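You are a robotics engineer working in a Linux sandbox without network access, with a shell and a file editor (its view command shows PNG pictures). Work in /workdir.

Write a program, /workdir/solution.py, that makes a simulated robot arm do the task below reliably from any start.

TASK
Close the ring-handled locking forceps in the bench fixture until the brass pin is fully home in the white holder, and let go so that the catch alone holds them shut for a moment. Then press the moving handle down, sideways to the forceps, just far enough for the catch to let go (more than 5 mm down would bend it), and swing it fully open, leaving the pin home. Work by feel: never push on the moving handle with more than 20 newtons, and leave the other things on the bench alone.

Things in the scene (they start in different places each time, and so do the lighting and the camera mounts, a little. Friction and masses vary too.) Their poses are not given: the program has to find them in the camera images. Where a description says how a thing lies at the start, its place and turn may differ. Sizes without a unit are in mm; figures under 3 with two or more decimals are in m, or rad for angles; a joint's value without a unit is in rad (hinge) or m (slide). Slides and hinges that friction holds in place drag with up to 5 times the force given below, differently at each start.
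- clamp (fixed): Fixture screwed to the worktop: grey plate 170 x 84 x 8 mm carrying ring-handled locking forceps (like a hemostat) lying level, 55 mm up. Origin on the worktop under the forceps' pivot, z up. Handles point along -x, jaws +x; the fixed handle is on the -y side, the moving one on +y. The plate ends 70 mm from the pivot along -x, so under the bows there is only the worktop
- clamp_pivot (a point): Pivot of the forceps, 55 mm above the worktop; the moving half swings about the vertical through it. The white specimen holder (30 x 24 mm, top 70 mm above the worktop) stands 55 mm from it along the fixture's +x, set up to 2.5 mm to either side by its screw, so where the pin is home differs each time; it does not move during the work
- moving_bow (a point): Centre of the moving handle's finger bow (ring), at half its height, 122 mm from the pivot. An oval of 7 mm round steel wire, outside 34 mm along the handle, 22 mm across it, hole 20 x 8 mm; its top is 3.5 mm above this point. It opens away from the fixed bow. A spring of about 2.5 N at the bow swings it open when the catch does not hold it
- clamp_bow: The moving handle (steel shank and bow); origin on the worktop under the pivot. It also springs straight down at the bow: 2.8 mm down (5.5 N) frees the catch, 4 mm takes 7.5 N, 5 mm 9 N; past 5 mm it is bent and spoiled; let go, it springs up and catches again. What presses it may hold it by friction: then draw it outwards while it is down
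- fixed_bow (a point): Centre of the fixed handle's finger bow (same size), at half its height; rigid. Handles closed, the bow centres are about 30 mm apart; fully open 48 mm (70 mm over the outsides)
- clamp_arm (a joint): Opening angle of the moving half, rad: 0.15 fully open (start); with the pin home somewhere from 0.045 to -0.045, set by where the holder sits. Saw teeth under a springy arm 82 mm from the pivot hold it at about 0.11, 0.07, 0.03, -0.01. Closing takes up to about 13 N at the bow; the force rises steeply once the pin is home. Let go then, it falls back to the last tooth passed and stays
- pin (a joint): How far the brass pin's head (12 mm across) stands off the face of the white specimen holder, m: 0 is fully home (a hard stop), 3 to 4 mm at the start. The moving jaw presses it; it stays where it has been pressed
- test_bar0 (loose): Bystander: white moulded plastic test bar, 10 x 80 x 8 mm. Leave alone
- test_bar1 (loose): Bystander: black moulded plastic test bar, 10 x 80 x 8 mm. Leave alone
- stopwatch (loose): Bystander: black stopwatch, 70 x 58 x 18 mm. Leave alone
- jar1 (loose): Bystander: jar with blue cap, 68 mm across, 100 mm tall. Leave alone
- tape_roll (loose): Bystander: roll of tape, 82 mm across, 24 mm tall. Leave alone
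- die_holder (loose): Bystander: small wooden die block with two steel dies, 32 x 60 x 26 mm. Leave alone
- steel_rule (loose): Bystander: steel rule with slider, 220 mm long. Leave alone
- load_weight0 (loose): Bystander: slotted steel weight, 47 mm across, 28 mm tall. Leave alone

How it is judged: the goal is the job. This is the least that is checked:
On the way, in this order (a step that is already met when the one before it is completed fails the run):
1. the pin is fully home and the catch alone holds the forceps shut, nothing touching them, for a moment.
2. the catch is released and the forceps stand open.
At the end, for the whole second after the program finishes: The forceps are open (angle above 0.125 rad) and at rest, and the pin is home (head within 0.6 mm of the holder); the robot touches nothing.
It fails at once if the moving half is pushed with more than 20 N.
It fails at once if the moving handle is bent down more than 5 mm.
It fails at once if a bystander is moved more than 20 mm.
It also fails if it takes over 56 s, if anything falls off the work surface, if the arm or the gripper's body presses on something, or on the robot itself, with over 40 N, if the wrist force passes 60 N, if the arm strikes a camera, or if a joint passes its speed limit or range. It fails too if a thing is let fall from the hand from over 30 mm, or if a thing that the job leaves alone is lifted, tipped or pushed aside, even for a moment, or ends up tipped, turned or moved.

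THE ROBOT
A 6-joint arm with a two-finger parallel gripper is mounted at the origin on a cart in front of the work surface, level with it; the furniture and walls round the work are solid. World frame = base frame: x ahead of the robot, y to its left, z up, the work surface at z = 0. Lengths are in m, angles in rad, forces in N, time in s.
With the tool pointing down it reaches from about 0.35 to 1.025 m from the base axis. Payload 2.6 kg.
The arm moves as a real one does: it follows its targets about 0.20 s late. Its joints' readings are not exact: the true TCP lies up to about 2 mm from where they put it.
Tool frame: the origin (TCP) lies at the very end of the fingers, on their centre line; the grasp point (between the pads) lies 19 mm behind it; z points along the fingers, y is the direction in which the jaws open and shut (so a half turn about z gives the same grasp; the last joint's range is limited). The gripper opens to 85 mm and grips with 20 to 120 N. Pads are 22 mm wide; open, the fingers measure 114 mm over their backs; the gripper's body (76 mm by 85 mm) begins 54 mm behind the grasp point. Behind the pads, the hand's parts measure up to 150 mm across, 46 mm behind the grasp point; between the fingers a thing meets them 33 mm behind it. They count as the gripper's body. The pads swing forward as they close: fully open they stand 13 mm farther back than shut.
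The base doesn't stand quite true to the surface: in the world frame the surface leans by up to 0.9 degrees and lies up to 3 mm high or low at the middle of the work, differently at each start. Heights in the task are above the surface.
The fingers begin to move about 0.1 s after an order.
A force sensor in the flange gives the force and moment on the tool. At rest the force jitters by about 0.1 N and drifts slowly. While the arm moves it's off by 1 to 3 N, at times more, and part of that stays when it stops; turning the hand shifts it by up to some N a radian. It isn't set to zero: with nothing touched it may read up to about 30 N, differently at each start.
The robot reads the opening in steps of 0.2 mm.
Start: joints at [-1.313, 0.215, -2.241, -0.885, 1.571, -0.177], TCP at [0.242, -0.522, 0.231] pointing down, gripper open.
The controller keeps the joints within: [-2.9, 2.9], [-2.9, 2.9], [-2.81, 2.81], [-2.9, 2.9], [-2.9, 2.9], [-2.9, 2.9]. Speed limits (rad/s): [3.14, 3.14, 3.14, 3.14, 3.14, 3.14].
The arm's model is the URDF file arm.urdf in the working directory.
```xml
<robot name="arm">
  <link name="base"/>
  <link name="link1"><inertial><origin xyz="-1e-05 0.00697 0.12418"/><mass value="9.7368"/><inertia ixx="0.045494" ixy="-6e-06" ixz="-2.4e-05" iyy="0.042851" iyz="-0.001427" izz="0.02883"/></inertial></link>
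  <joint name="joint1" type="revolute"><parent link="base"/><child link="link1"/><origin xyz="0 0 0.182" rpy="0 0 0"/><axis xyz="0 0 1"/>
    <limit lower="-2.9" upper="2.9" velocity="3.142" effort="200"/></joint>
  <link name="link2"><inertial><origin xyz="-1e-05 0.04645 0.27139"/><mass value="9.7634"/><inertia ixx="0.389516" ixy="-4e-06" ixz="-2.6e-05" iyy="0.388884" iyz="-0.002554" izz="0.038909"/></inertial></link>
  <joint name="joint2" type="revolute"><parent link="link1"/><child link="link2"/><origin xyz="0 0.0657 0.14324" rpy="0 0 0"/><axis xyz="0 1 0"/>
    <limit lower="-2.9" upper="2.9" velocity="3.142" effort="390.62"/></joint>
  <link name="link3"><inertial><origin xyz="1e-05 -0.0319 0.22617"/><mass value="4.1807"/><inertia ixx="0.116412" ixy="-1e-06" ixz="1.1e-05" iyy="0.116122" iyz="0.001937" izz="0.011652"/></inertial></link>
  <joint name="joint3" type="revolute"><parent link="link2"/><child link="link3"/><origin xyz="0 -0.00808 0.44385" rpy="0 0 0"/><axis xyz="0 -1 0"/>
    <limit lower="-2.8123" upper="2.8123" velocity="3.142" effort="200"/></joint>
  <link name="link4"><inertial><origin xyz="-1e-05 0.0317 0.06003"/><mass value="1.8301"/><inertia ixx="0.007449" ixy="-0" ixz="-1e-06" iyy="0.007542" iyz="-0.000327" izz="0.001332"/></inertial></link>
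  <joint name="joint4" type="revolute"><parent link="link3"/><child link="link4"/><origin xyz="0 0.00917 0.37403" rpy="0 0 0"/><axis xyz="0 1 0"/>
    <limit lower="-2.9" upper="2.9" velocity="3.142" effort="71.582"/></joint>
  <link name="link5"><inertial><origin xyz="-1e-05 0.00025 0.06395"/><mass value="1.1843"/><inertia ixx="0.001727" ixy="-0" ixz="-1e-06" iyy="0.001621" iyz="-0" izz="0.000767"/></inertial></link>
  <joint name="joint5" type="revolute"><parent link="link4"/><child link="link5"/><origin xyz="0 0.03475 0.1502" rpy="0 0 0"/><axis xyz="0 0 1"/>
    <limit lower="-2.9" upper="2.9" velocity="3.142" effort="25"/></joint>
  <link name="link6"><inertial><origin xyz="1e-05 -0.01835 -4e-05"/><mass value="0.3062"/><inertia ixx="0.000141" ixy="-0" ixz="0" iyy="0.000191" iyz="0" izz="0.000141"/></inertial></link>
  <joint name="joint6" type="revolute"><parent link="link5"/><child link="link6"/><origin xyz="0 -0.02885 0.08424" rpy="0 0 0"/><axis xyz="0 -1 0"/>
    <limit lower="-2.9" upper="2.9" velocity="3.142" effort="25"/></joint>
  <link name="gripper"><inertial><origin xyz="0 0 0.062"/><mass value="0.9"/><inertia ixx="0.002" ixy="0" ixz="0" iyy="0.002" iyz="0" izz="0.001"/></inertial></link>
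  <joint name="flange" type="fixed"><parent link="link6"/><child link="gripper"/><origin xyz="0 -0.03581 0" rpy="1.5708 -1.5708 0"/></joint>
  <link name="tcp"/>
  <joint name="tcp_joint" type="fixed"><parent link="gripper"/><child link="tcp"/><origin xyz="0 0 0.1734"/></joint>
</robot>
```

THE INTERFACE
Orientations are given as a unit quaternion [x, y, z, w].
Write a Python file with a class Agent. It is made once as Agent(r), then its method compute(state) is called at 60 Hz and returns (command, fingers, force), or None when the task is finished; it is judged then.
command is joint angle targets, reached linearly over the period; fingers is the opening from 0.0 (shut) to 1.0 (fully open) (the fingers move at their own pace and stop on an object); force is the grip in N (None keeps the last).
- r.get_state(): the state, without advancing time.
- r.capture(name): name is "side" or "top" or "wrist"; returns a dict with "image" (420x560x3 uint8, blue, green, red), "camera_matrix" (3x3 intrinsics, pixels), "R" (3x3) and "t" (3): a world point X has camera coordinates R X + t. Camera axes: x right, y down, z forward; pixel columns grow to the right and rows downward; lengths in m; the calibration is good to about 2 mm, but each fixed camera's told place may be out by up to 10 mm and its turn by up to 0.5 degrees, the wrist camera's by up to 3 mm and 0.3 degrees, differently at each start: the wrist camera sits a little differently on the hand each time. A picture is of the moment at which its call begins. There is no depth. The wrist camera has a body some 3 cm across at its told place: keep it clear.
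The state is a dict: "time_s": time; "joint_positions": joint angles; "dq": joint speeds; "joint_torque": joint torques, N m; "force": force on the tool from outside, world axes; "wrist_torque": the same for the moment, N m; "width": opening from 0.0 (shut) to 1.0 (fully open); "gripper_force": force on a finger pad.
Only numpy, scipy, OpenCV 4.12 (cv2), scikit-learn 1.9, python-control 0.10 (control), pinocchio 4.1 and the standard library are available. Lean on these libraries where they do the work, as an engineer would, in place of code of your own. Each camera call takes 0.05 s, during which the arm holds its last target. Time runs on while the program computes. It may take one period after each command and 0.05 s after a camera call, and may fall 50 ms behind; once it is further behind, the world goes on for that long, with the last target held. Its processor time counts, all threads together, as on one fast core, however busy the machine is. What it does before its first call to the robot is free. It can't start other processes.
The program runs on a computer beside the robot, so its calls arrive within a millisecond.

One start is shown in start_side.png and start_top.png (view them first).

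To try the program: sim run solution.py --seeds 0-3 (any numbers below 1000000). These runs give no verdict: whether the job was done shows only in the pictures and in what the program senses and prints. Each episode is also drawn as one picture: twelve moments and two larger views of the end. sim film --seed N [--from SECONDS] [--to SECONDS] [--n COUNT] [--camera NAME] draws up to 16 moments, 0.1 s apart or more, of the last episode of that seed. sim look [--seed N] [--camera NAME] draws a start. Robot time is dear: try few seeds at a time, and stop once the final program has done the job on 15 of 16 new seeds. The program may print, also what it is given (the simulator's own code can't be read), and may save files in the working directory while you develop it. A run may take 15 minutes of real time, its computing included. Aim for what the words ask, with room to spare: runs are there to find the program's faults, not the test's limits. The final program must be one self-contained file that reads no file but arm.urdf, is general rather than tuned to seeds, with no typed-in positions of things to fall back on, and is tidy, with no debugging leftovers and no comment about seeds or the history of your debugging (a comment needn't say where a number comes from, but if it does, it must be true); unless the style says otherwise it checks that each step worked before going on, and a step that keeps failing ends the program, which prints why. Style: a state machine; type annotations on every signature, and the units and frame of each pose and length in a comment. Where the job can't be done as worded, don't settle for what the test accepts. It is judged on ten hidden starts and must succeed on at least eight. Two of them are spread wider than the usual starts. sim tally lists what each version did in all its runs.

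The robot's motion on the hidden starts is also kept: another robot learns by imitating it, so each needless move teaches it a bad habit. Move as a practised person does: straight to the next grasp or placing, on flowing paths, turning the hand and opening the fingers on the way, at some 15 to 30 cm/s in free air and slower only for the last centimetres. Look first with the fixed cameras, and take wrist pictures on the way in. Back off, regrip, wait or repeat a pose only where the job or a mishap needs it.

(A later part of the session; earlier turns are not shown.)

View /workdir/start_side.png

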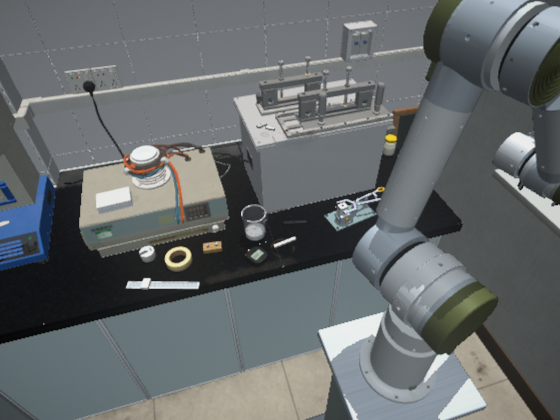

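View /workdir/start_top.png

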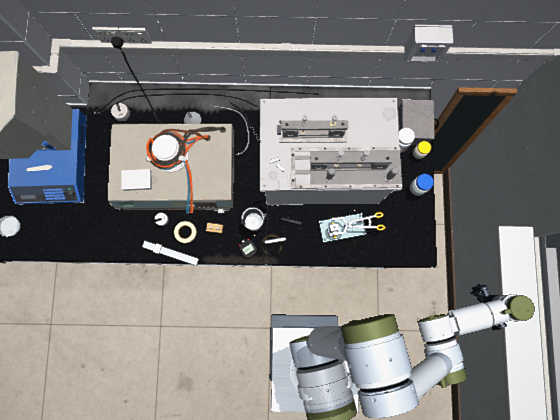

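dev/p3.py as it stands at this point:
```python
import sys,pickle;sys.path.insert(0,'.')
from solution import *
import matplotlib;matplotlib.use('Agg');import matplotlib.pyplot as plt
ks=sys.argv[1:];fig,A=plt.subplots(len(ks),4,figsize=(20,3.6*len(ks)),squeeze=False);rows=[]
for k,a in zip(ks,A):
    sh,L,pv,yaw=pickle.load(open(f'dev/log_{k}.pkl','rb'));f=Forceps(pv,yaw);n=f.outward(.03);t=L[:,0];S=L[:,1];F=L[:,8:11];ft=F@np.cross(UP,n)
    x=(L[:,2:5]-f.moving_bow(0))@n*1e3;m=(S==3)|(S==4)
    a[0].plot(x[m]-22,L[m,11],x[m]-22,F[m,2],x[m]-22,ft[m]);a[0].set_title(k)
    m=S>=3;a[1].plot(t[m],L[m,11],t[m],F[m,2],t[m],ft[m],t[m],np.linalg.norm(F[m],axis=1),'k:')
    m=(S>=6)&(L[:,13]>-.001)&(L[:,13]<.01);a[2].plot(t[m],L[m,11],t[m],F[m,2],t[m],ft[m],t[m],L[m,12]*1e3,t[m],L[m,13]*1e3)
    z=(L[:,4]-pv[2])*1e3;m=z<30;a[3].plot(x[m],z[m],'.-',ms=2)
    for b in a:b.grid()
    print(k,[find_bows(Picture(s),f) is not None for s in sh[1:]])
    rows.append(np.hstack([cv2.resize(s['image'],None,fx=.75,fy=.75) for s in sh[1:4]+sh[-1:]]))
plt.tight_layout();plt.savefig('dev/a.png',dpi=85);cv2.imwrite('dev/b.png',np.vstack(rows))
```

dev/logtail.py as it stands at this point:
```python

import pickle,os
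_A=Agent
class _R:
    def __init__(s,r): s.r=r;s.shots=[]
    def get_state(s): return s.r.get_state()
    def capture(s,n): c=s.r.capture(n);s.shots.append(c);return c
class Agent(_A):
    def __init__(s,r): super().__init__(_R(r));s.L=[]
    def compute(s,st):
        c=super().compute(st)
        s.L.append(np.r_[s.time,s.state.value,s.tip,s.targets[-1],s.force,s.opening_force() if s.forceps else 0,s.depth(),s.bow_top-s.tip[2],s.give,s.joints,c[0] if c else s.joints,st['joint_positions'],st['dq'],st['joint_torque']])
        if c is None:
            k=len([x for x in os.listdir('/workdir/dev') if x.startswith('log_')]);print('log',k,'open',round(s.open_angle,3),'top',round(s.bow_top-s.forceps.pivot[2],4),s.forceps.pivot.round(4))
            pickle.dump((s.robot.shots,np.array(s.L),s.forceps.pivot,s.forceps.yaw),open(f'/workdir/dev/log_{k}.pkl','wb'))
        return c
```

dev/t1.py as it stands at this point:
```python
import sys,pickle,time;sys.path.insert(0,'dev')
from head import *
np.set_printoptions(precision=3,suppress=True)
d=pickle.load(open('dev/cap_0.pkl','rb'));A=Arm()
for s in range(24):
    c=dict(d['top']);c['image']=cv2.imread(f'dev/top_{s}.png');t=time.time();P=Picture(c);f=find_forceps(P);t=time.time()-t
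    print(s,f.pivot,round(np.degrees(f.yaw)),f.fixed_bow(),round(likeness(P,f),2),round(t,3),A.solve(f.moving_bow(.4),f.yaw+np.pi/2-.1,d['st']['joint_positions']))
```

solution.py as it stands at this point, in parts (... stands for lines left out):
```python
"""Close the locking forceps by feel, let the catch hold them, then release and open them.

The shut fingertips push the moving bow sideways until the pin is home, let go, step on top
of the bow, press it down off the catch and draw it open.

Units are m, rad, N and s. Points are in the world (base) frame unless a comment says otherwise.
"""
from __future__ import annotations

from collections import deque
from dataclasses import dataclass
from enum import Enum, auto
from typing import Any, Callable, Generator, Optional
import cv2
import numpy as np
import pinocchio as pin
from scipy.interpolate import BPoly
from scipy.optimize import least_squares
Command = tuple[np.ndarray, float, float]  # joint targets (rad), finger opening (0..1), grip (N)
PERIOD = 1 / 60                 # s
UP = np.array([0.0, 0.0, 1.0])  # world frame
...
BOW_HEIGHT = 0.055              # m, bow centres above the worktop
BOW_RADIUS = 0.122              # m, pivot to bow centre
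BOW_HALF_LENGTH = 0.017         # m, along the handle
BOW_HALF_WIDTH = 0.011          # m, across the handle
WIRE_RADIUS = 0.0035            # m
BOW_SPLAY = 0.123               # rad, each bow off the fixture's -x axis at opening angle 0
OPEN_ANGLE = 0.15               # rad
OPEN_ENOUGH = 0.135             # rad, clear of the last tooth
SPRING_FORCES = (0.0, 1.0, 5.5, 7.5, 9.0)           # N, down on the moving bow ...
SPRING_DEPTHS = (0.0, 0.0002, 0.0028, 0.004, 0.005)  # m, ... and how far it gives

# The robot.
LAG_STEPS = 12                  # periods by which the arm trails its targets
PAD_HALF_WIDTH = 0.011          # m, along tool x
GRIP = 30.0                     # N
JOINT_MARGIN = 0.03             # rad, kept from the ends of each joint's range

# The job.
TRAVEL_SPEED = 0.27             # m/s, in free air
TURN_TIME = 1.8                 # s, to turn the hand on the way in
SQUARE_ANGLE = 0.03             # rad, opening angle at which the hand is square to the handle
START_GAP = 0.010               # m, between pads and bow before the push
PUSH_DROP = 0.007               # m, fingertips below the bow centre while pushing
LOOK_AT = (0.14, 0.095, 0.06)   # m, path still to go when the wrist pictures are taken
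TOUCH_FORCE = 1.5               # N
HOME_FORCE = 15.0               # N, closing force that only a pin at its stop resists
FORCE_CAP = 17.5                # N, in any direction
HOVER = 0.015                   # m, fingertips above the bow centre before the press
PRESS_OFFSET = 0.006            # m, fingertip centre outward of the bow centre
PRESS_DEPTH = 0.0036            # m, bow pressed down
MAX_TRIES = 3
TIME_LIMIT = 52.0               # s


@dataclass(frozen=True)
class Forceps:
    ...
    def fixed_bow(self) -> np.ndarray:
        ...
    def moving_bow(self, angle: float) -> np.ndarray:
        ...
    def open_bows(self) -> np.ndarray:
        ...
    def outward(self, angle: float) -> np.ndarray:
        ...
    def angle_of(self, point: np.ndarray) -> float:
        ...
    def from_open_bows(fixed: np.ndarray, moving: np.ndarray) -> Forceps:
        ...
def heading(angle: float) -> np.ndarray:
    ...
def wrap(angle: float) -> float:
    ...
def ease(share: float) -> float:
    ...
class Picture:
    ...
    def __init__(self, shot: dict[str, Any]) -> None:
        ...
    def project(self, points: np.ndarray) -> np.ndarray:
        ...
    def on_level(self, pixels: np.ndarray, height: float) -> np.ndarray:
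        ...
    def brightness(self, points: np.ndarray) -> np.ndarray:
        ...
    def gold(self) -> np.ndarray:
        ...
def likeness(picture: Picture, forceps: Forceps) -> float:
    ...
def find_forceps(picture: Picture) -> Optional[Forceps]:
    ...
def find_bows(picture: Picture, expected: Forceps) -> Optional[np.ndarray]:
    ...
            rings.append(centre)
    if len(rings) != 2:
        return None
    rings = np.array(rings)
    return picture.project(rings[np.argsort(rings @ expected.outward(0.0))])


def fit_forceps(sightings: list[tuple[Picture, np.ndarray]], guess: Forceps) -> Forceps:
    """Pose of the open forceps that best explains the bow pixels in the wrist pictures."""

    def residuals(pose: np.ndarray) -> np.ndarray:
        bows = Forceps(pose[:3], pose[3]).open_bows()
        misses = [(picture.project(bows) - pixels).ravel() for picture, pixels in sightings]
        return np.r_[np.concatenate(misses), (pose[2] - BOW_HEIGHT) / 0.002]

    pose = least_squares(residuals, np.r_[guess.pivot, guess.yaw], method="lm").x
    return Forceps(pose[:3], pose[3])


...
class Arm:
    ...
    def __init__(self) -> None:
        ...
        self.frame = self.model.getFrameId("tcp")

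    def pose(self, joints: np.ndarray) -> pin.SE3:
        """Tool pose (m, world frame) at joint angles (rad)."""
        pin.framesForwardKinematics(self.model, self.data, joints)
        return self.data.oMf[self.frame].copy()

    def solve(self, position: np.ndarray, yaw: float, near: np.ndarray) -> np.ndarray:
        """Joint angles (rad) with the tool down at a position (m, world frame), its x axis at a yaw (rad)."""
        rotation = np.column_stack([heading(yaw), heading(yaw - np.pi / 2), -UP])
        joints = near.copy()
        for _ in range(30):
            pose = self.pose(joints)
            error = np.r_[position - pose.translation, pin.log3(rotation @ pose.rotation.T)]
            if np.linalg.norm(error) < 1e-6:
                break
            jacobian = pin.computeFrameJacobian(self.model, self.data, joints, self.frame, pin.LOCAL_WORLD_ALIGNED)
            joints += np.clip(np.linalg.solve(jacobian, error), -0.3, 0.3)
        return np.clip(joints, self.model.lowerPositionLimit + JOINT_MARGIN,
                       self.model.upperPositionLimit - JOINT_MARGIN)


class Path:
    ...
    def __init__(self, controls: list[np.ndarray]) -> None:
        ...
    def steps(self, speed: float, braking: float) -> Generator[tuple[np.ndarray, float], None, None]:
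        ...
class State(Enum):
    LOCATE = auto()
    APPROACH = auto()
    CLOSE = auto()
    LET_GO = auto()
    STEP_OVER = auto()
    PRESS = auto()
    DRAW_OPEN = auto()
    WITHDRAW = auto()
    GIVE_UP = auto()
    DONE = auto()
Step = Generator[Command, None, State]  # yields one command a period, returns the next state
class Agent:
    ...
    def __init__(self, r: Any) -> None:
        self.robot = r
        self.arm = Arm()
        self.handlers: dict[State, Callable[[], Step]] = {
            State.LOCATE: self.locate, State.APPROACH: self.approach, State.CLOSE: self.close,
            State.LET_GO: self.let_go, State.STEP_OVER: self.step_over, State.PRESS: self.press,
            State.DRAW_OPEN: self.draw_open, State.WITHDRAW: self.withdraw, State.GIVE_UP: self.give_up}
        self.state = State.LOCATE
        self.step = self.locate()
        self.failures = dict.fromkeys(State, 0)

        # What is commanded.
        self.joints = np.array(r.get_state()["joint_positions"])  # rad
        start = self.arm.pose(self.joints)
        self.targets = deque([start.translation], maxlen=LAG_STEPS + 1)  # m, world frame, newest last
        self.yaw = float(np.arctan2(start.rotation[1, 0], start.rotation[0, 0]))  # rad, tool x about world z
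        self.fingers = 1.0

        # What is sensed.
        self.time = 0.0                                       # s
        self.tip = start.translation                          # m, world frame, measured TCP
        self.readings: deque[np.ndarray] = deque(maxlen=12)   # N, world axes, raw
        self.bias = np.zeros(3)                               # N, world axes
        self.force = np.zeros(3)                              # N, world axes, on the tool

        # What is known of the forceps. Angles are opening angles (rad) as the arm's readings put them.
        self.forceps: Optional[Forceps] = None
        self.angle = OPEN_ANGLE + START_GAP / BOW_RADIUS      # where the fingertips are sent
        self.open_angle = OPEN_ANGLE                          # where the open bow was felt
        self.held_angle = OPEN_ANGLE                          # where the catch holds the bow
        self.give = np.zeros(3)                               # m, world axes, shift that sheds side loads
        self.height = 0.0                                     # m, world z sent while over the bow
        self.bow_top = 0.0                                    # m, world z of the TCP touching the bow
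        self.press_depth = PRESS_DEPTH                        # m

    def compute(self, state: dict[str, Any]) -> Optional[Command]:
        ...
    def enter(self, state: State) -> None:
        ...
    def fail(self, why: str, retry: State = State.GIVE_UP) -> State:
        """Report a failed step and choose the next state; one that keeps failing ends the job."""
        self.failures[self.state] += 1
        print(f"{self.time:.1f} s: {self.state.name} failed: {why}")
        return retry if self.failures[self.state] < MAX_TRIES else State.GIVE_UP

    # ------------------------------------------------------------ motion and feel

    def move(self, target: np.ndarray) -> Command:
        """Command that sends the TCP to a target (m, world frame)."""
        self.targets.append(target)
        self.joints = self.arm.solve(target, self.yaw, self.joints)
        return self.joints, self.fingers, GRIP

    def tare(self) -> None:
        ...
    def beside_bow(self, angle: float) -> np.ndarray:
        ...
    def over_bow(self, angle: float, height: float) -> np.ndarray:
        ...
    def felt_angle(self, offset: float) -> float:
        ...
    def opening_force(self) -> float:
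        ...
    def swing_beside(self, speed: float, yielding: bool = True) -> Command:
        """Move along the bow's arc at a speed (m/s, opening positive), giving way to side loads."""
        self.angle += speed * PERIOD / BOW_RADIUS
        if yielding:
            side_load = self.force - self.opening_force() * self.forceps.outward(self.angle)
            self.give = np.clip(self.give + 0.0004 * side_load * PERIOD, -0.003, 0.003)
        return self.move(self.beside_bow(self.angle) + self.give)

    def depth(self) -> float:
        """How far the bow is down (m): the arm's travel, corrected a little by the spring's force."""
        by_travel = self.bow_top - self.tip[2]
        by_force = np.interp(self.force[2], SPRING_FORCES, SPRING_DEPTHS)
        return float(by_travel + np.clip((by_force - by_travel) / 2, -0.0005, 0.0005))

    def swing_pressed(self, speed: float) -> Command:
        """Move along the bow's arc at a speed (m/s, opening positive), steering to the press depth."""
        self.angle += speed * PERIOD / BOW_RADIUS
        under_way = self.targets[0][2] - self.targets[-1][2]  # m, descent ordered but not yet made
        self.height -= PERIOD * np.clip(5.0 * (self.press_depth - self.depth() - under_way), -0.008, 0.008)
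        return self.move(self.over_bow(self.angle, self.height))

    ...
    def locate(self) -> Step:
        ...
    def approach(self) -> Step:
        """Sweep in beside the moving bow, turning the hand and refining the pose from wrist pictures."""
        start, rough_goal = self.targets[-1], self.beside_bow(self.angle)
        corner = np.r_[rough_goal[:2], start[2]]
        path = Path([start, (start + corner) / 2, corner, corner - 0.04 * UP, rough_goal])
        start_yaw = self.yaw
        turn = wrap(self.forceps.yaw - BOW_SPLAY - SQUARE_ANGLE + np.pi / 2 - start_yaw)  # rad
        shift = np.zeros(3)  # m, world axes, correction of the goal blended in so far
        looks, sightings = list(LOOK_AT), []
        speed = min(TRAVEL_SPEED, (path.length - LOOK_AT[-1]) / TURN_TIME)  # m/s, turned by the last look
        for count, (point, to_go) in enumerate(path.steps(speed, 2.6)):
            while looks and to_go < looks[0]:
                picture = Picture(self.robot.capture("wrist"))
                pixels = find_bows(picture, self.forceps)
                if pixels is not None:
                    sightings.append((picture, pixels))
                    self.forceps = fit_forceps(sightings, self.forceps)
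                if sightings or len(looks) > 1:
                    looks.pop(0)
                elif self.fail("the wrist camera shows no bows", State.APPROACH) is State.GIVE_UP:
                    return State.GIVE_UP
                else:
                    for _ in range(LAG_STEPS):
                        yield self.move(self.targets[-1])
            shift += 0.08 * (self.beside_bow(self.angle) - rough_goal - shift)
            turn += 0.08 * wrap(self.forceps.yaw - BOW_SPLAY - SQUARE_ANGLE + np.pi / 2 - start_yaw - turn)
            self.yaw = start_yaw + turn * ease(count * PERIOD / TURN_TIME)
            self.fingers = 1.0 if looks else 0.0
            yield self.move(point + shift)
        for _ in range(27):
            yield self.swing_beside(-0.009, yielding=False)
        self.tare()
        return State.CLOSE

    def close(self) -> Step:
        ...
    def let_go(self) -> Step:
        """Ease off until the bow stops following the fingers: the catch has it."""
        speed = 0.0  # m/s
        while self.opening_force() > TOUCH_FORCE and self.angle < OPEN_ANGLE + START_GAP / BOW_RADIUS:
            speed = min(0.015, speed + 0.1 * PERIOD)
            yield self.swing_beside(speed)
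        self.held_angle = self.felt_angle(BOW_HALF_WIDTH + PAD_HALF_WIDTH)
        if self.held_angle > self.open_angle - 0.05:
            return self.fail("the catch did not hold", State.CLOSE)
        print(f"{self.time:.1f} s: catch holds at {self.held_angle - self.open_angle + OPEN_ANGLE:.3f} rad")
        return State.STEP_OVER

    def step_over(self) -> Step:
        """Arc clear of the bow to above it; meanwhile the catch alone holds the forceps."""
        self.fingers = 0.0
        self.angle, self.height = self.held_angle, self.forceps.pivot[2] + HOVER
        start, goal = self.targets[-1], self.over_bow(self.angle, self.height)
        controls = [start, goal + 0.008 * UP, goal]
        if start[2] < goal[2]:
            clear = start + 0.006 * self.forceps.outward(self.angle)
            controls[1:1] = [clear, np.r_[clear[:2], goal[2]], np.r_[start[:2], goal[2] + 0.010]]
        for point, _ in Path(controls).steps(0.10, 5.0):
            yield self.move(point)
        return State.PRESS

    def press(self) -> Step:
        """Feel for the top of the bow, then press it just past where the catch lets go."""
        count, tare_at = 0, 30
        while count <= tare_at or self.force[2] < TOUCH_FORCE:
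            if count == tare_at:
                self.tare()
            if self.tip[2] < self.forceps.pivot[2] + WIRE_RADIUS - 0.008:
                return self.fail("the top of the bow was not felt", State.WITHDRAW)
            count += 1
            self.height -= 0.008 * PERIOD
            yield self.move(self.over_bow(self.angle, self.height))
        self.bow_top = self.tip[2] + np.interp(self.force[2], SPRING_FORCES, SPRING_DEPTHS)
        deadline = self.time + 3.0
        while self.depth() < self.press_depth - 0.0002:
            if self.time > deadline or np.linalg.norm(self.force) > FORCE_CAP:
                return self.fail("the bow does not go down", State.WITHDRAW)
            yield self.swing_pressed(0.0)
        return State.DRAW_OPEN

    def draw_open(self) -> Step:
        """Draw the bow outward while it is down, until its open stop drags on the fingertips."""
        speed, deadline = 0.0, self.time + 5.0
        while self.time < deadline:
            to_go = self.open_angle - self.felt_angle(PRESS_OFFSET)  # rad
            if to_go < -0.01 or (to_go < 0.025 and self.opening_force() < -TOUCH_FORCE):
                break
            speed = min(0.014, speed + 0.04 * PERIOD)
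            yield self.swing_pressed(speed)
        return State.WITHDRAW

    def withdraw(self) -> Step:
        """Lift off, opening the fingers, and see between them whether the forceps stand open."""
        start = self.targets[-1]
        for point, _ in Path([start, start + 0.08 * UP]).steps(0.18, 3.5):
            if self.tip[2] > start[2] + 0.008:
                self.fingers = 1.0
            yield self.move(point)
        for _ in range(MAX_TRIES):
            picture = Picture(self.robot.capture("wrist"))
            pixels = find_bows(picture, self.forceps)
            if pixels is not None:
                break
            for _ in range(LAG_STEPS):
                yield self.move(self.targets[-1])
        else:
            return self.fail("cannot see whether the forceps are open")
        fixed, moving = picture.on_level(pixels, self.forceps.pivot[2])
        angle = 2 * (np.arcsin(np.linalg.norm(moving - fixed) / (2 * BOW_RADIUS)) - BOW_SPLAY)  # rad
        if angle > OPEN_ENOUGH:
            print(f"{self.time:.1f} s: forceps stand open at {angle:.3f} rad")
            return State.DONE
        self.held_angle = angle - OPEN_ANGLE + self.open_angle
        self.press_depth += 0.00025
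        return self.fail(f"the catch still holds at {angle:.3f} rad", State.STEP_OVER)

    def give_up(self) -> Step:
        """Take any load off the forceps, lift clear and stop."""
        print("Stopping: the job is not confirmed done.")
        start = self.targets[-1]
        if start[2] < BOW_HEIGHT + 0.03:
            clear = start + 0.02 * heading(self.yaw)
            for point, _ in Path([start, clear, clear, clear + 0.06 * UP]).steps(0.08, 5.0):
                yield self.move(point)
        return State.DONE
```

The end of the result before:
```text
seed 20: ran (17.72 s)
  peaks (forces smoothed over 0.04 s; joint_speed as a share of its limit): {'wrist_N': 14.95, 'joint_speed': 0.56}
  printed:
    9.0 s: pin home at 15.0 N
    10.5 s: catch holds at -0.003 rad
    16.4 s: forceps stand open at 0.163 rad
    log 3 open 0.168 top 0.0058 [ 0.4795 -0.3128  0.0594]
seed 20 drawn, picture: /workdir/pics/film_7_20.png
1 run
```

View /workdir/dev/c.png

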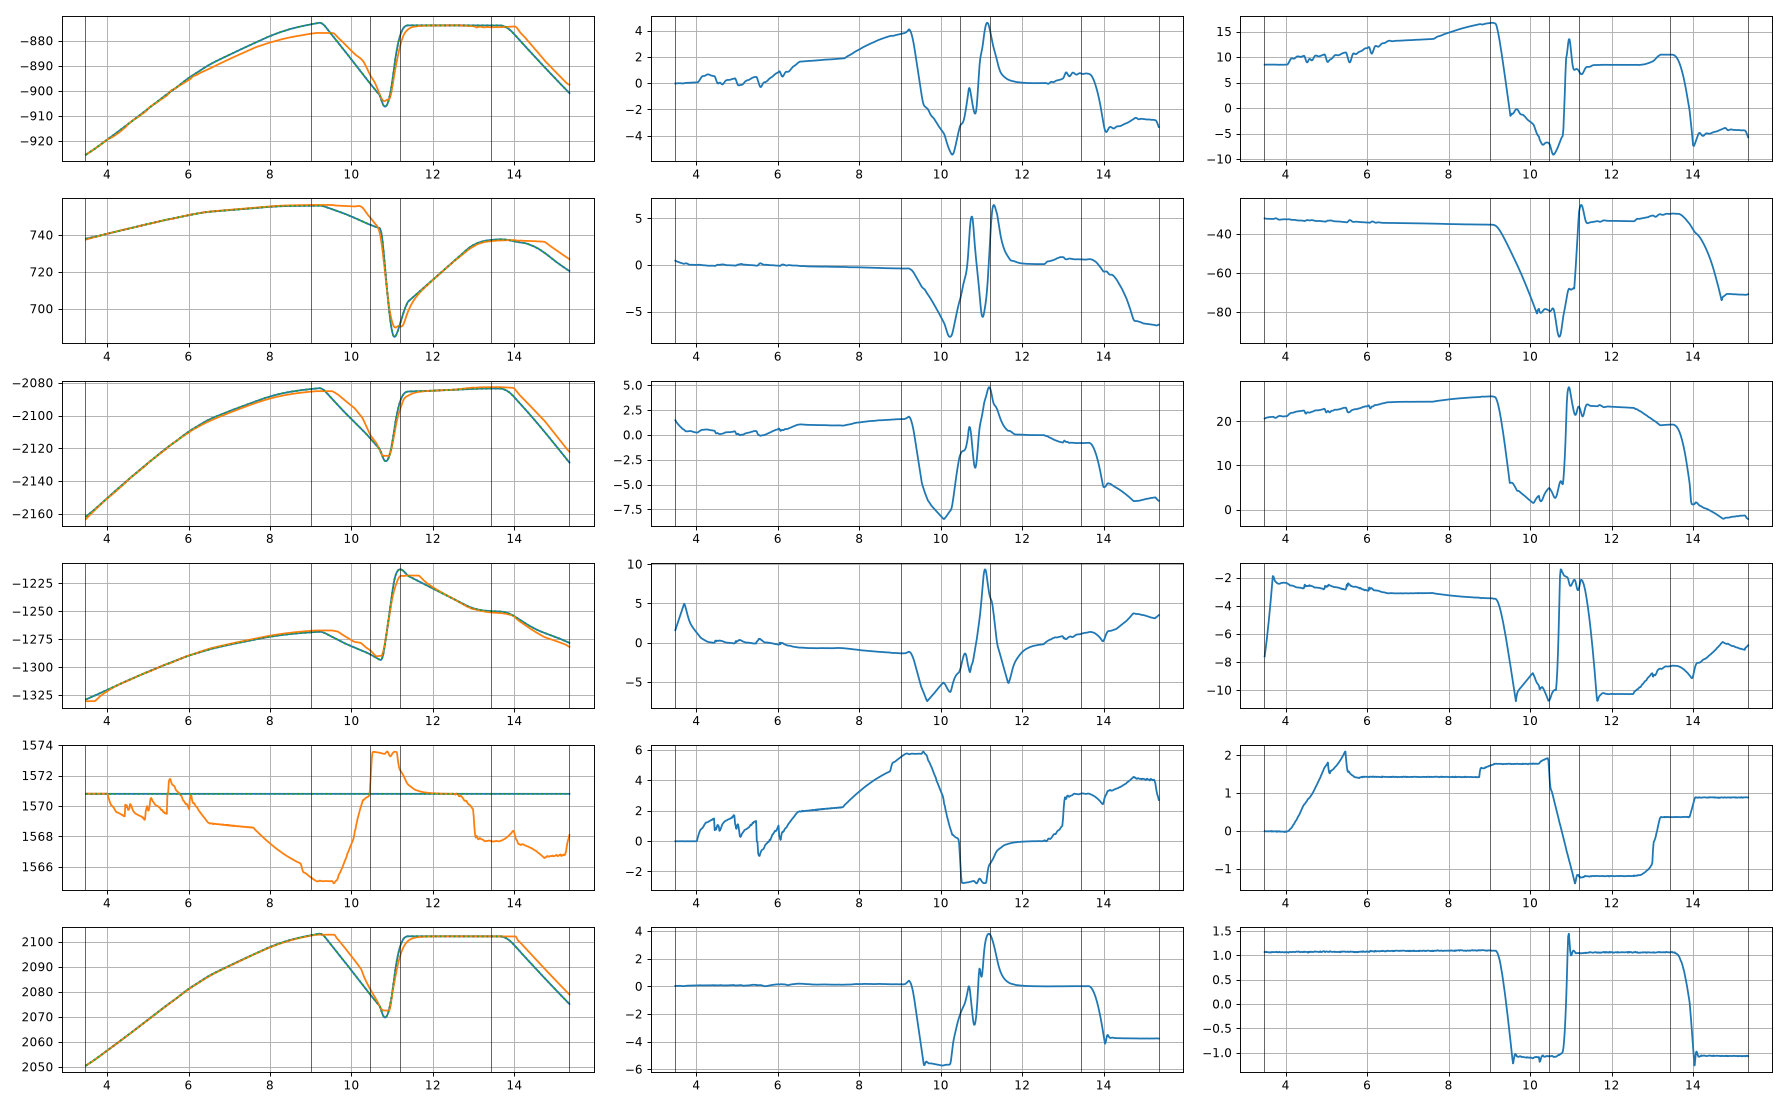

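```bash
cd /workdir; python3 - <<'E'
s=open('solution.py').read()
def rep(a,b):
    global s
    assert s.count(a)==1,(s.count(a),a);s=s.replace(a,b)
rep('''Units are m,''','''Under contact a joint that reverses sticks for some milliradians, which is millimetres at the
fingertips. So the press is laid out to keep shoulder, elbow and wrist turning one way: the hand
comes down slanting outward, presses with the elbow held, and draws and lifts with the shoulder
held, pitching a little instead.

Units are m,''')
a=s.index("    def solve(");b=s.index("        return np.clip(joints")
s=s[:a]+'''    def solve(self, position: np.ndarray, yaw: float, near: np.ndarray, held: Optional[int] = None) -> np.ndarray:
        """Joint angles (rad) with the tool down at a position (m, world frame), its x axis at a yaw (rad).

        If the index of a joint is given as held, that joint stays as in near and the tool pitches instead.
        """
        rotation = np.column_stack([heading(yaw), heading(yaw - np.pi / 2), -UP])
        joints = near.copy()
        for _ in range(30):
            pose = self.pose(joints)
            error = np.r_[position - pose.translation, pin.log3(rotation @ pose.rotation.T)]
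            jacobian = pin.computeFrameJacobian(self.model, self.data, joints, self.frame, pin.LOCAL_WORLD_ALIGNED)
            if held is not None:
                jacobian[:3, held] = 0.0  # this column now stands for the free pitch about the TCP
            change = np.linalg.solve(jacobian, error)
            if held is not None:
                change[held] = 0.0
            joints += np.clip(change, -0.3, 0.3)
            if np.linalg.norm(change) < 1e-6:
                break
'''+s[b:]
rep("PAD_HALF_WIDTH = 0.011 ","SHOULDER, ELBOW = 1, 2          # joint indices\nPAD_HALF_WIDTH = 0.011 ")
rep("PRESS_OFFSET = 0.006 ","SLANT = 0.45                    # outward travel per unit of descent onto the bow\nPRESS_OFFSET = 0.006 ")
rep("PUSH_DROP = 0.007","PUSH_DROP = 0.008")
rep('''    def move(self, target: np.ndarray) -> Command:
        """Command that sends the TCP to a target (m, world frame)."""''','''    def move(self, target: np.ndarray, held: Optional[int] = None) -> Command:
        """Command that sends the TCP to a target (m, world frame), with one joint held if given."""''')
rep("self.arm.solve(target, self.yaw, self.joints)","self.arm.solve(target, self.yaw, self.joints, held)")
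rep("-0.003, 0.003)\n        return self.move","-0.004, 0.004)\n        return self.move")
rep("def swing_pressed(self, speed: float)","def swing_pressed(self, speed: float, held: int)")
rep("""-0.008, 0.008)
        return self.move(self.over_bow(self.angle, self.height))""","""-0.008, 0.008)
        return self.move(self.over_bow(self.angle, self.height), held)""")
rep("""            yield self.swing_beside(speed)
""","""            self.give[2] += 0.3 * speed * PERIOD  # offsets the sag as the shoulder reverses
            yield self.swing_beside(speed)
""")
rep("""        self.angle, self.height = self.held_angle, self.forceps.pivot[2] + HOVER
""","""        self.angle = self.held_angle - SLANT * (HOVER - WIRE_RADIUS) / BOW_RADIUS
        self.height = self.forceps.pivot[2] + HOVER
""")
rep("""            self.height -= 0.008 * PERIOD
""","""            self.height -= 0.008 * PERIOD
            self.angle += SLANT * 0.008 * PERIOD / BOW_RADIUS
""")
rep("self.swing_pressed(0.0)","self.swing_pressed(0.0, ELBOW)")
rep("self.press_depth - 0.0002:","self.press_depth - 0.0003:")
rep("""            if to_go < -0.01 or (to_go < 0.025 and self.opening_force() < -TOUCH_FORCE):""","""            if to_go < 0.005 or (to_go < 0.08 and self.opening_force() < -TOUCH_FORCE):""")
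rep("""            speed = min(0.014, speed + 0.04 * PERIOD)
            yield self.swing_pressed(speed)
""","""            speed = min(0.014, speed + 0.04 * PERIOD, 0.005 + to_go * BOW_RADIUS)
            yield self.swing_pressed(speed, SHOULDER)
        for _ in range(20):
            self.height += 0.015 * PERIOD
            yield self.move(self.over_bow(self.angle, self.height), SHOULDER)
""")
rep("while it is down, until its open stop drags on the fingertips.","while it is down, as far as its open stop, and let it spring up.")
rep("""        start = self.targets[-1]
        for point, _ in Path([start, start + 0.08 * UP]).steps(0.18, 3.5):
            if self.tip[2] > start[2] + 0.008:
                self.fingers = 1.0
            yield self.move(point)
""","""        start, lift = self.targets[-1], 0.08  # m, world frame; m
        pitch = self.joints - self.arm.solve(start, self.yaw, self.joints)  # rad per joint, faded out
        for point, to_go in Path([start, start + lift * UP]).steps(0.18, 3.5):
            if self.tip[2] > start[2] + 0.003:
                self.fingers = 1.0
            joints, fingers, grip = self.move(point)
            yield joints + pitch * ease(to_go / lift), fingers, grip
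""")
open('solution.py','w').write(s)
E
cat > dev/t3.py <<'E'
import sys,pickle;sys.path.insert(0,'.')
from solution import *
np.set_printoptions(precision=4,suppress=True)
for k in sys.argv[1:]:
    sh,L,pv,yaw=pickle.load(open(f'dev/log_{k}.pkl','rb'));f=Forceps(pv,yaw);print(k,pv,'top err',find_forceps(Picture(sh[0])).moving_bow(.15)-f.moving_bow(.15))
    for s in sh[1:]:
        P=Picture(s);b=find_bows(P,f)
        if b is not None: w=P.on_level(b,pv[2]);print('  ',P.centre[2].round(3),b.ravel().round(),(w-f.open_bows())[:,:2].ravel(),np.linalg.norm(w[0]-w[1]).round(4))
E
python3 dev/t3.py 0 1 2 3
cat solution.py dev/logtail.py > dev/run.py; for s in 20 11; do sim run dev/run.py --seeds $s; done; python3 dev/p3.py 3 4 5
```

View /workdir/dev/a.png

```text
0 [ 0.5022 -0.0904  0.0572] top err [-0.012   0.0154 -0.0022]
   0.359 [207. 397. 229. 353.] [0.0005 0.0009 0.0003 0.0007] 0.0483
   0.343 [237. 365. 249. 312.] [ 0.0002  0.0001  0.     -0.    ] 0.0482
   0.318 [254. 346. 259. 284.] [-0.0002 -0.0005 -0.0004 -0.0005] 0.0482
   0.271 [268. 329. 261. 251.] [-0.0006 -0.0009 -0.0008 -0.0009] 0.0481
1 [ 0.4798 -0.311   0.0584] top err [-0.005  -0.0202 -0.0034]
   0.358 [ 22. 257.  85. 245.] [ 0.0013  0.001  -0.0002  0.0005] 0.0496
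   0.316 [150. 296. 205. 253.] [ 0.0003 -0.0002 -0.001  -0.0008] 0.0494
   0.279 [267. 324. 259. 245.] [ 0.0003 -0.002  -0.0014 -0.0023] 0.0497
2 [ 0.4631 -0.2802  0.0594] top err [-0.0059 -0.0126 -0.0044]
   0.368 [ 46. 252. 110. 255.] [ 0.0009  0.0009 -0.0006  0.0007] 0.0495
   0.357 [117. 264. 181. 251.] [ 0.0007  0.0003 -0.0009 -0.0001] 0.0496
   0.324 [154. 274. 217. 242.] [ 0.0008 -0.0005 -0.0008 -0.0006] 0.0496
   0.278 [265. 327. 258. 247.] [ 0.0019 -0.0033  0.     -0.0034] 0.0499
3 [ 0.4795 -0.3128  0.0594] top err [-0.0045 -0.0184 -0.0044]
   0.341 [210. 355. 234. 302.] [ 0.0012  0.0008 -0.0002  0.0004] 0.0494
   0.312 [264. 347. 269. 281.] [ 0.0007  0.0002 -0.0007 -0.0002] 0.0495
   0.279 [271. 359. 267. 284.] [ 0.0006 -0.0001 -0.0009 -0.0004] 0.0495
   0.279 [270. 326. 262. 247.] [ 0.0002 -0.0002 -0.0012 -0.0006] 0.0495
seed 20: ran (17.65 s)
  peaks (forces smoothed over 0.04 s; joint_speed as a share of its limit): {'wrist_N': 14.77, 'joint_speed': 0.56}
  printed:
    8.9 s: pin home at 15.0 N
    10.3 s: catch holds at -0.004 rad
    16.3 s: forceps stand open at 0.162 rad
    log 4 open 0.167 top 0.0062 [ 0.4792 -0.3128  0.0596]
seed 20 drawn, picture: /workdir/pics/film_8_20.png
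1 run
seed 11: ran (16.72 s)
  peaks (forces smoothed over 0.04 s; joint_speed as a share of its limit): {'wrist_N': 15.41, 'joint_speed': 0.63}
  printed:
    8.3 s: pin home at 15.0 N
    9.4 s: catch holds at 0.002 rad
    15.4 s: forceps stand open at 0.151 rad
    log 5 open 0.161 top 0.003 [ 0.472  -0.0561  0.0559]
seed 11 drawn, picture: /workdir/pics/film_9_11.png
1 run
3 [True, True, True, True]
4 [True, True, True, True]
5 [True, True, True, True]
```

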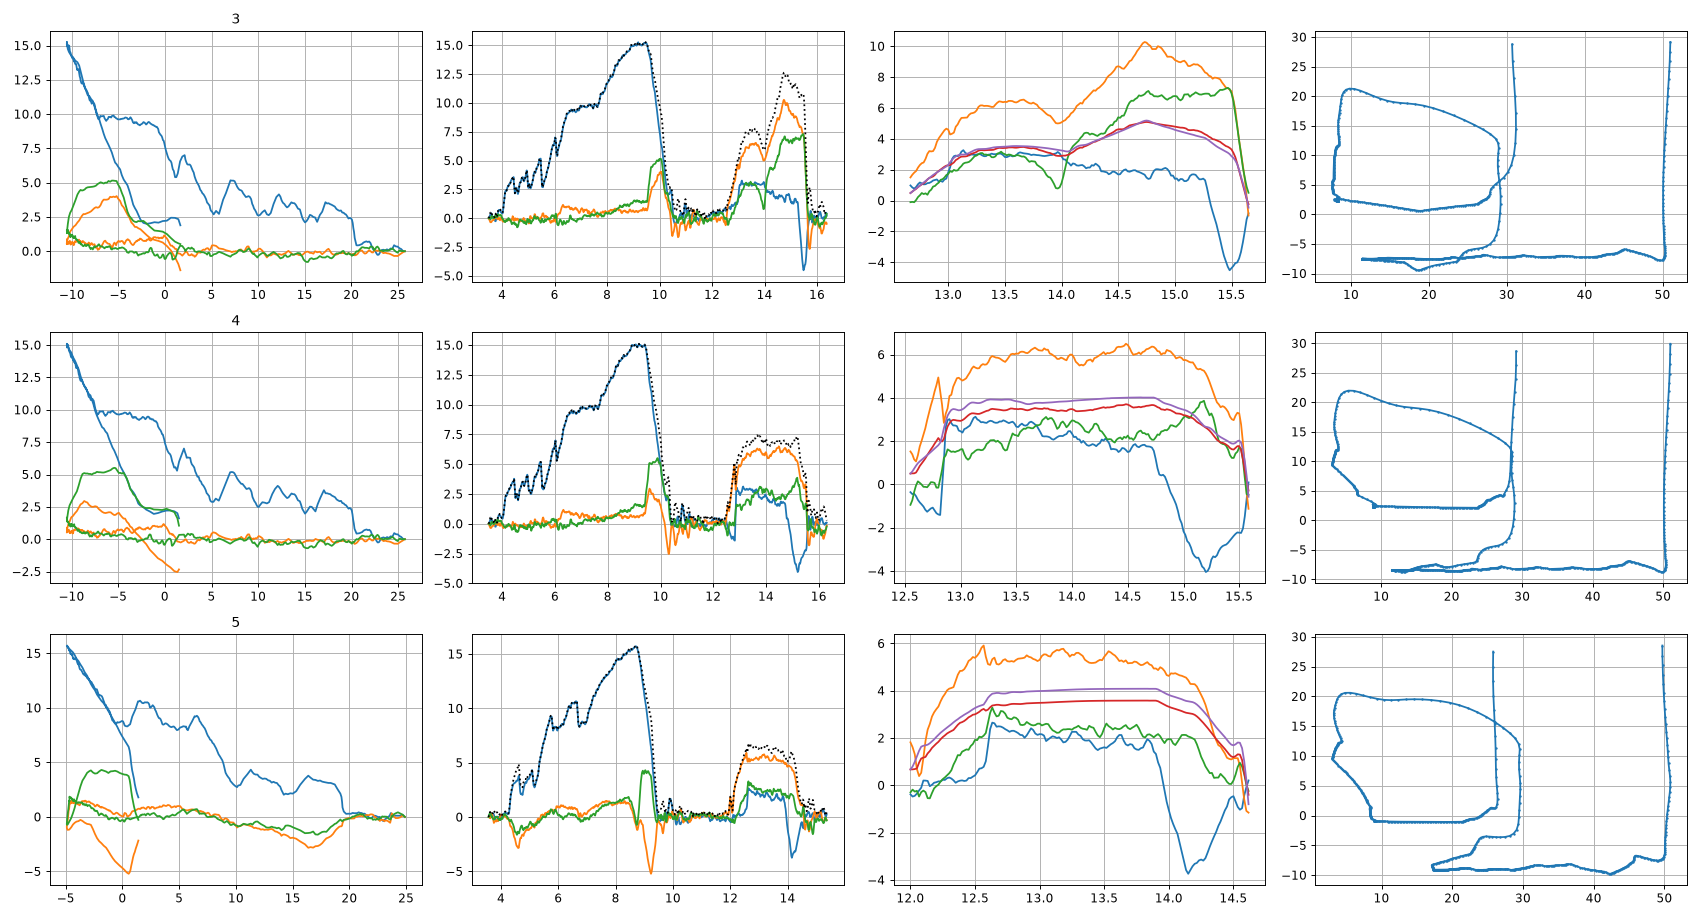

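```bash
cd /workdir; cat > dev/p5.py <<'E'
import sys,pickle;sys.path.insert(0,'.')
from solution import *
import matplotlib;matplotlib.use('Agg');import matplotlib.pyplot as plt
ks=sys.argv[1:];fig,A=plt.subplots(len(ks),4,figsize=(20,3.6*len(ks)),squeeze=False)
for k,a in zip(ks,A):
    sh,L,pv,yaw=pickle.load(open(f'dev/log_{k}.pkl','rb'));f=Forceps(pv,yaw);n=f.outward(.03);L=L[(L[:,1]==6)|(L[:,1]==7)];t=L[:,0];F=L[:,8:11];u=np.cross(UP,n)
    ref,cmd,q,dq,tau=[L[:,17+6*i:23+6*i] for i in range(5)]
    a[0].plot(t,L[:,11],t,F[:,2],t,F@u);a[1].plot(t,(L[:,4]-pv[2])*1e3,t,(L[:,7]-pv[2])*1e3,t,(L[:,2:5]-f.moving_bow(0))@n*1e3,t,(L[:,2:5]-f.moving_bow(0))@u*1e3)
    a[2].plot((L[:,4]-pv[2])*1e3,F[:,2],'.-');a[3].plot(t,dq[:,:5]);a[3].set_ylim(-.1,.1)
    for b in a:b.grid()
plt.tight_layout();plt.savefig('dev/c.png',dpi=85)
E
python3 dev/p5.py 3 4 5; sim film --seed 11 --from 11.8 --to 14.2 --n 6 --camera wrist
```

View /workdir/dev/c.png

View /workdir/pics/film_9_11.png

```text
picture: /workdir/pics/part_0_11.png
```

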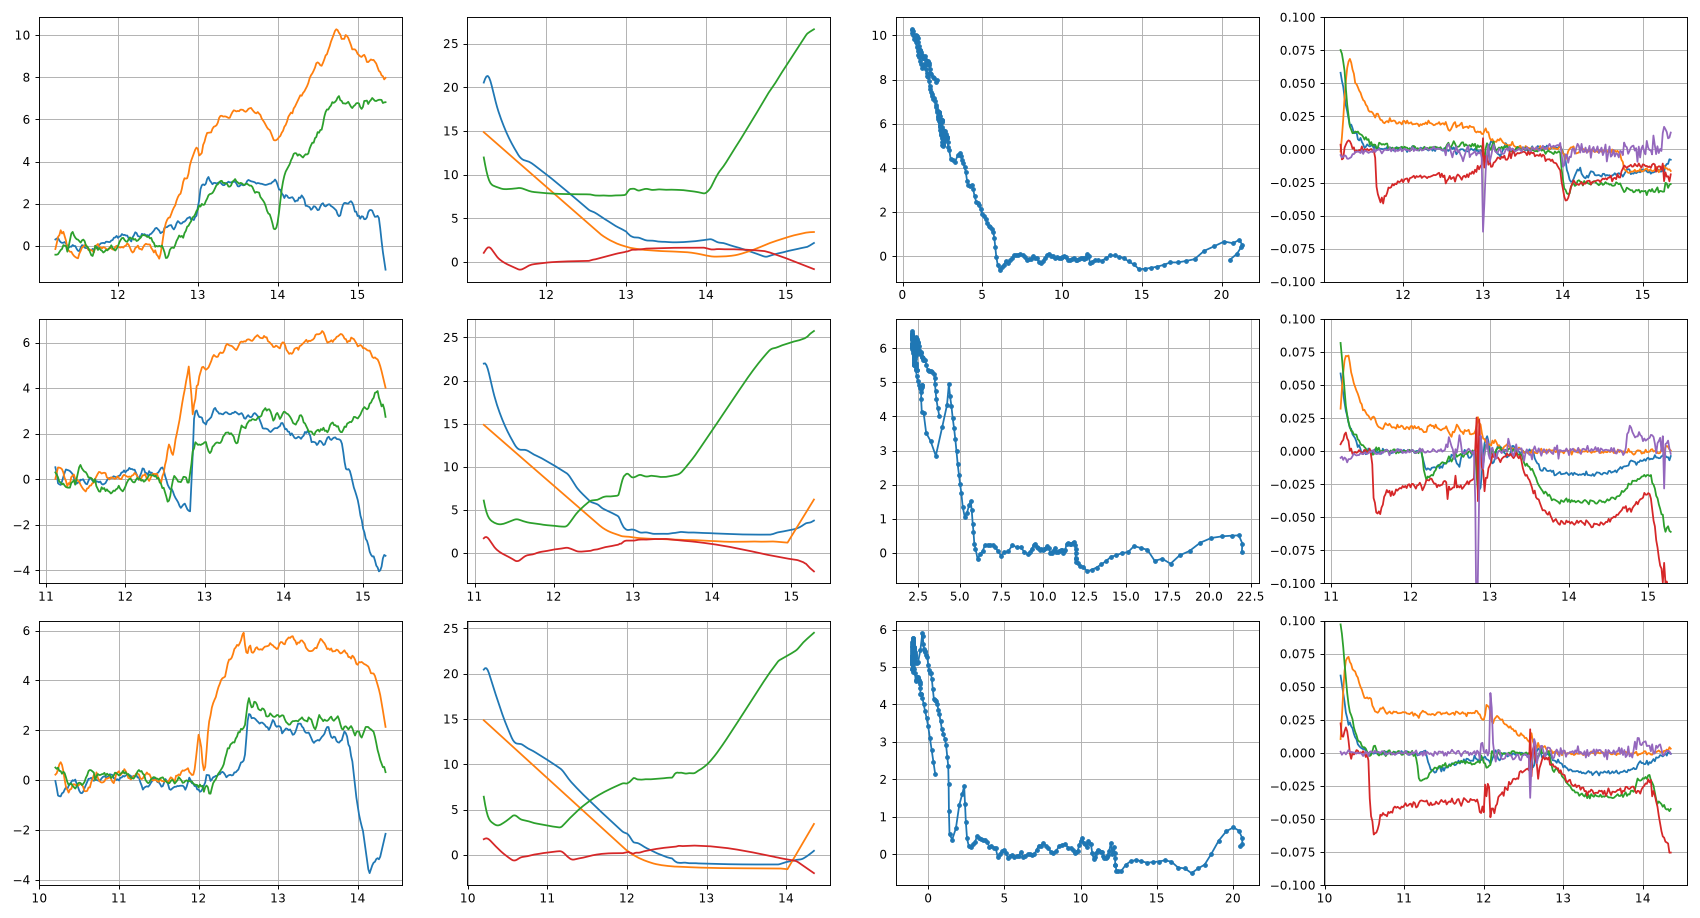

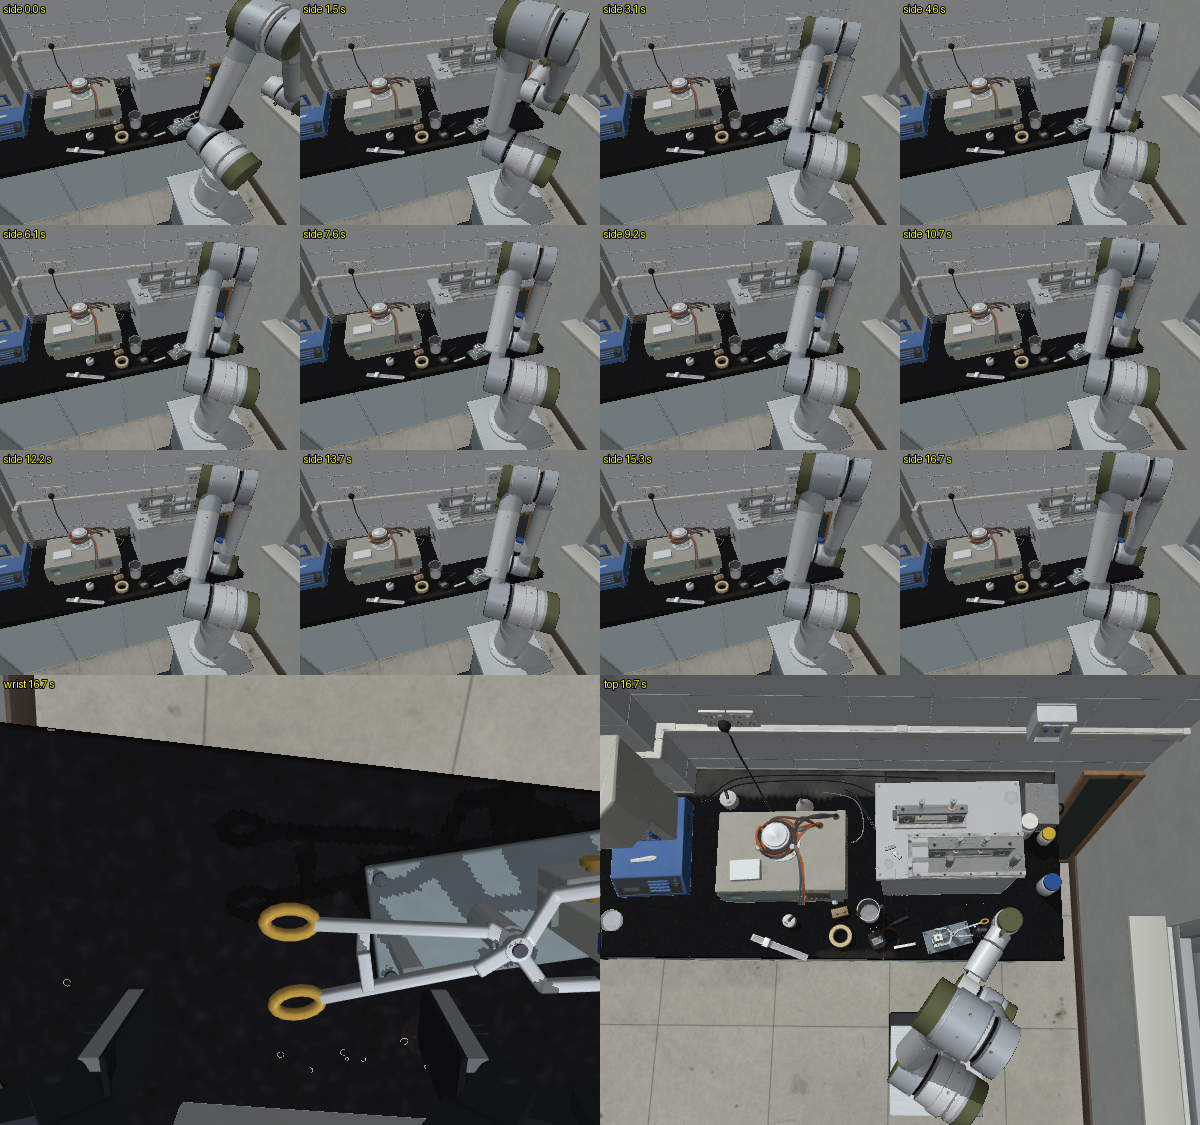

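```bash
cd /workdir; python3 - <<'E'
s=open('solution.py').read()
def rep(a,b):
    global s
    assert s.count(a)==1,(s.count(a),a);s=s.replace(a,b)
rep("np.clip((by_force - by_travel) / 2, -0.0005, 0.0005)","np.clip(0.7 * (by_force - by_travel), -0.0009, 0.0009)")
rep("the arm's travel, corrected a little by the spring's force","the arm's travel, corrected within bounds by the spring's force")
rep("self.give[2] += 0.3 *","self.give[2] += 0.2 *")
rep("""        fixed, moving = picture.on_level(pixels, self.forceps.pivot[2])
        angle = 2 * (np.arcsin(np.linalg.norm(moving - fixed) / (2 * BOW_RADIUS)) - BOW_SPLAY)  # rad
""","""        angle = seen_angle(picture, pixels, self.forceps) - self.sight_error  # rad
""")
rep("""                    self.forceps = fit_forceps(sightings, self.forceps)
""","""                    self.forceps = fit_forceps(sightings, self.forceps)
                    self.sight_error = seen_angle(picture, pixels, self.forceps) - OPEN_ANGLE
""")
rep("""        self.give = np""","""        self.sight_error = 0.0                                # rad, wrist camera's error in the opening angle
        self.give = np""")
rep("def fit_forceps(",'''def seen_angle(picture: Picture, pixels: np.ndarray, forceps: Forceps) -> float:
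    """Opening angle (rad) from the pixels (2 x 2) of the two bow centres."""
    fixed, moving = picture.on_level(pixels, forceps.pivot[2])
    return float(2 * (np.arcsin(np.linalg.norm(moving - fixed) / (2 * BOW_RADIUS)) - BOW_SPLAY))


def fit_forceps(''')
open('solution.py','w').write(s)
E
seq 24 103 | xargs -P1 -I{} sh -c 'p=$(sim look --seed {} --camera top | cut -d" " -f2); mv $p dev/top_{}.png'
cat > dev/t1.py <<'E'
import sys,pickle;sys.path.insert(0,'.')
import solution
from solution import *
d=pickle.load(open('dev/cap_0.pkl','rb'));R=[];lk=solution.likeness
for s in range(104):
    sc=[];solution.likeness=lambda *a:(sc.append(lk(*a)),sc[-1])[1]
    c=dict(d['top']);c['image']=cv2.imread(f'dev/top_{s}.png');P=Picture(c);f=find_forceps(P)
    if f is None: print(s,'none');continue
    _,lab,st,ce=cv2.connectedComponentsWithStats(P.gold());i=[np.argmin(np.linalg.norm(ce-p,axis=1)) for p in P.project(f.open_bows())];w=P.on_level(ce[i],.055)
    R.append([s,*f.fixed_bow()[:2],np.degrees(f.yaw)%360,*sorted(sc)[-2:],*st[i,4],np.linalg.norm(w[0]-w[1])])
R=np.array(R);np.set_printoptions(precision=3,suppress=True,linewidth=150);print(R.min(0),R.max(0),R[R.argmin(0),0],R[R.argmax(0),0],sep='\n')
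mr=cv2.minAreaRect;Z=[];cv2.minAreaRect=lambda o:(Z.append(sorted(mr(o)[1])),mr(o))[1]
for k in range(6):
    sh,L,pv,yaw=pickle.load(open(f'dev/log_{k}.pkl','rb'))
    for s in sh[1:]: find_bows(Picture(s),Forceps(pv,yaw))
Z=np.array(Z);Z=Z[Z[:,1]>25];print(np.sort(Z,0).T.round(1))
E
python3 dev/t1.py
```

```text
[ 0.     0.464 -0.453 91.627 -0.12   0.548 33.    33.     0.047]
[103.      0.653  -0.14  123.332   0.126   0.79   52.     54.      0.049]
[  0.  40. 102.  82.  60.  71.  25.   6.  66.]
[103.  43.  21.  44.  99.  33.  10.  46.  34.]
[[22.2 22.6 22.6 22.6 22.7 22.8 22.8 23.  23.  23.1 23.1 23.2 23.4 23.5 23.7 23.7 23.7 23.7 23.7 23.7 23.8 23.8 23.9 23.9 24.  24.  24.1 24.2 24.2
  24.3 24.4 24.5 24.5 24.6 24.6 24.6 24.7 24.7 24.7 24.7 24.8 24.8 25.  25.  25.1 25.6 25.9 25.9]
 [28.2 31.7 32.  32.1 32.2 32.5 32.5 32.5 32.5 32.6 32.6 32.6 32.7 32.7 32.8 32.9 32.9 32.9 32.9 33.  33.  33.  33.  33.  33.  33.  33.1 33.1 33.1
  33.2 33.2 33.2 33.2 33.2 33.2 33.3 33.3 33.4 33.6 33.6 33.6 33.7 33.9 33.9 33.9 33.9 34.1 34.2]]
Traceback (most recent call last):
  File "<stdin>", line 16, in <module>
  File "<stdin>", line 4, in rep
AssertionError: (2, '        self.give = np')
```

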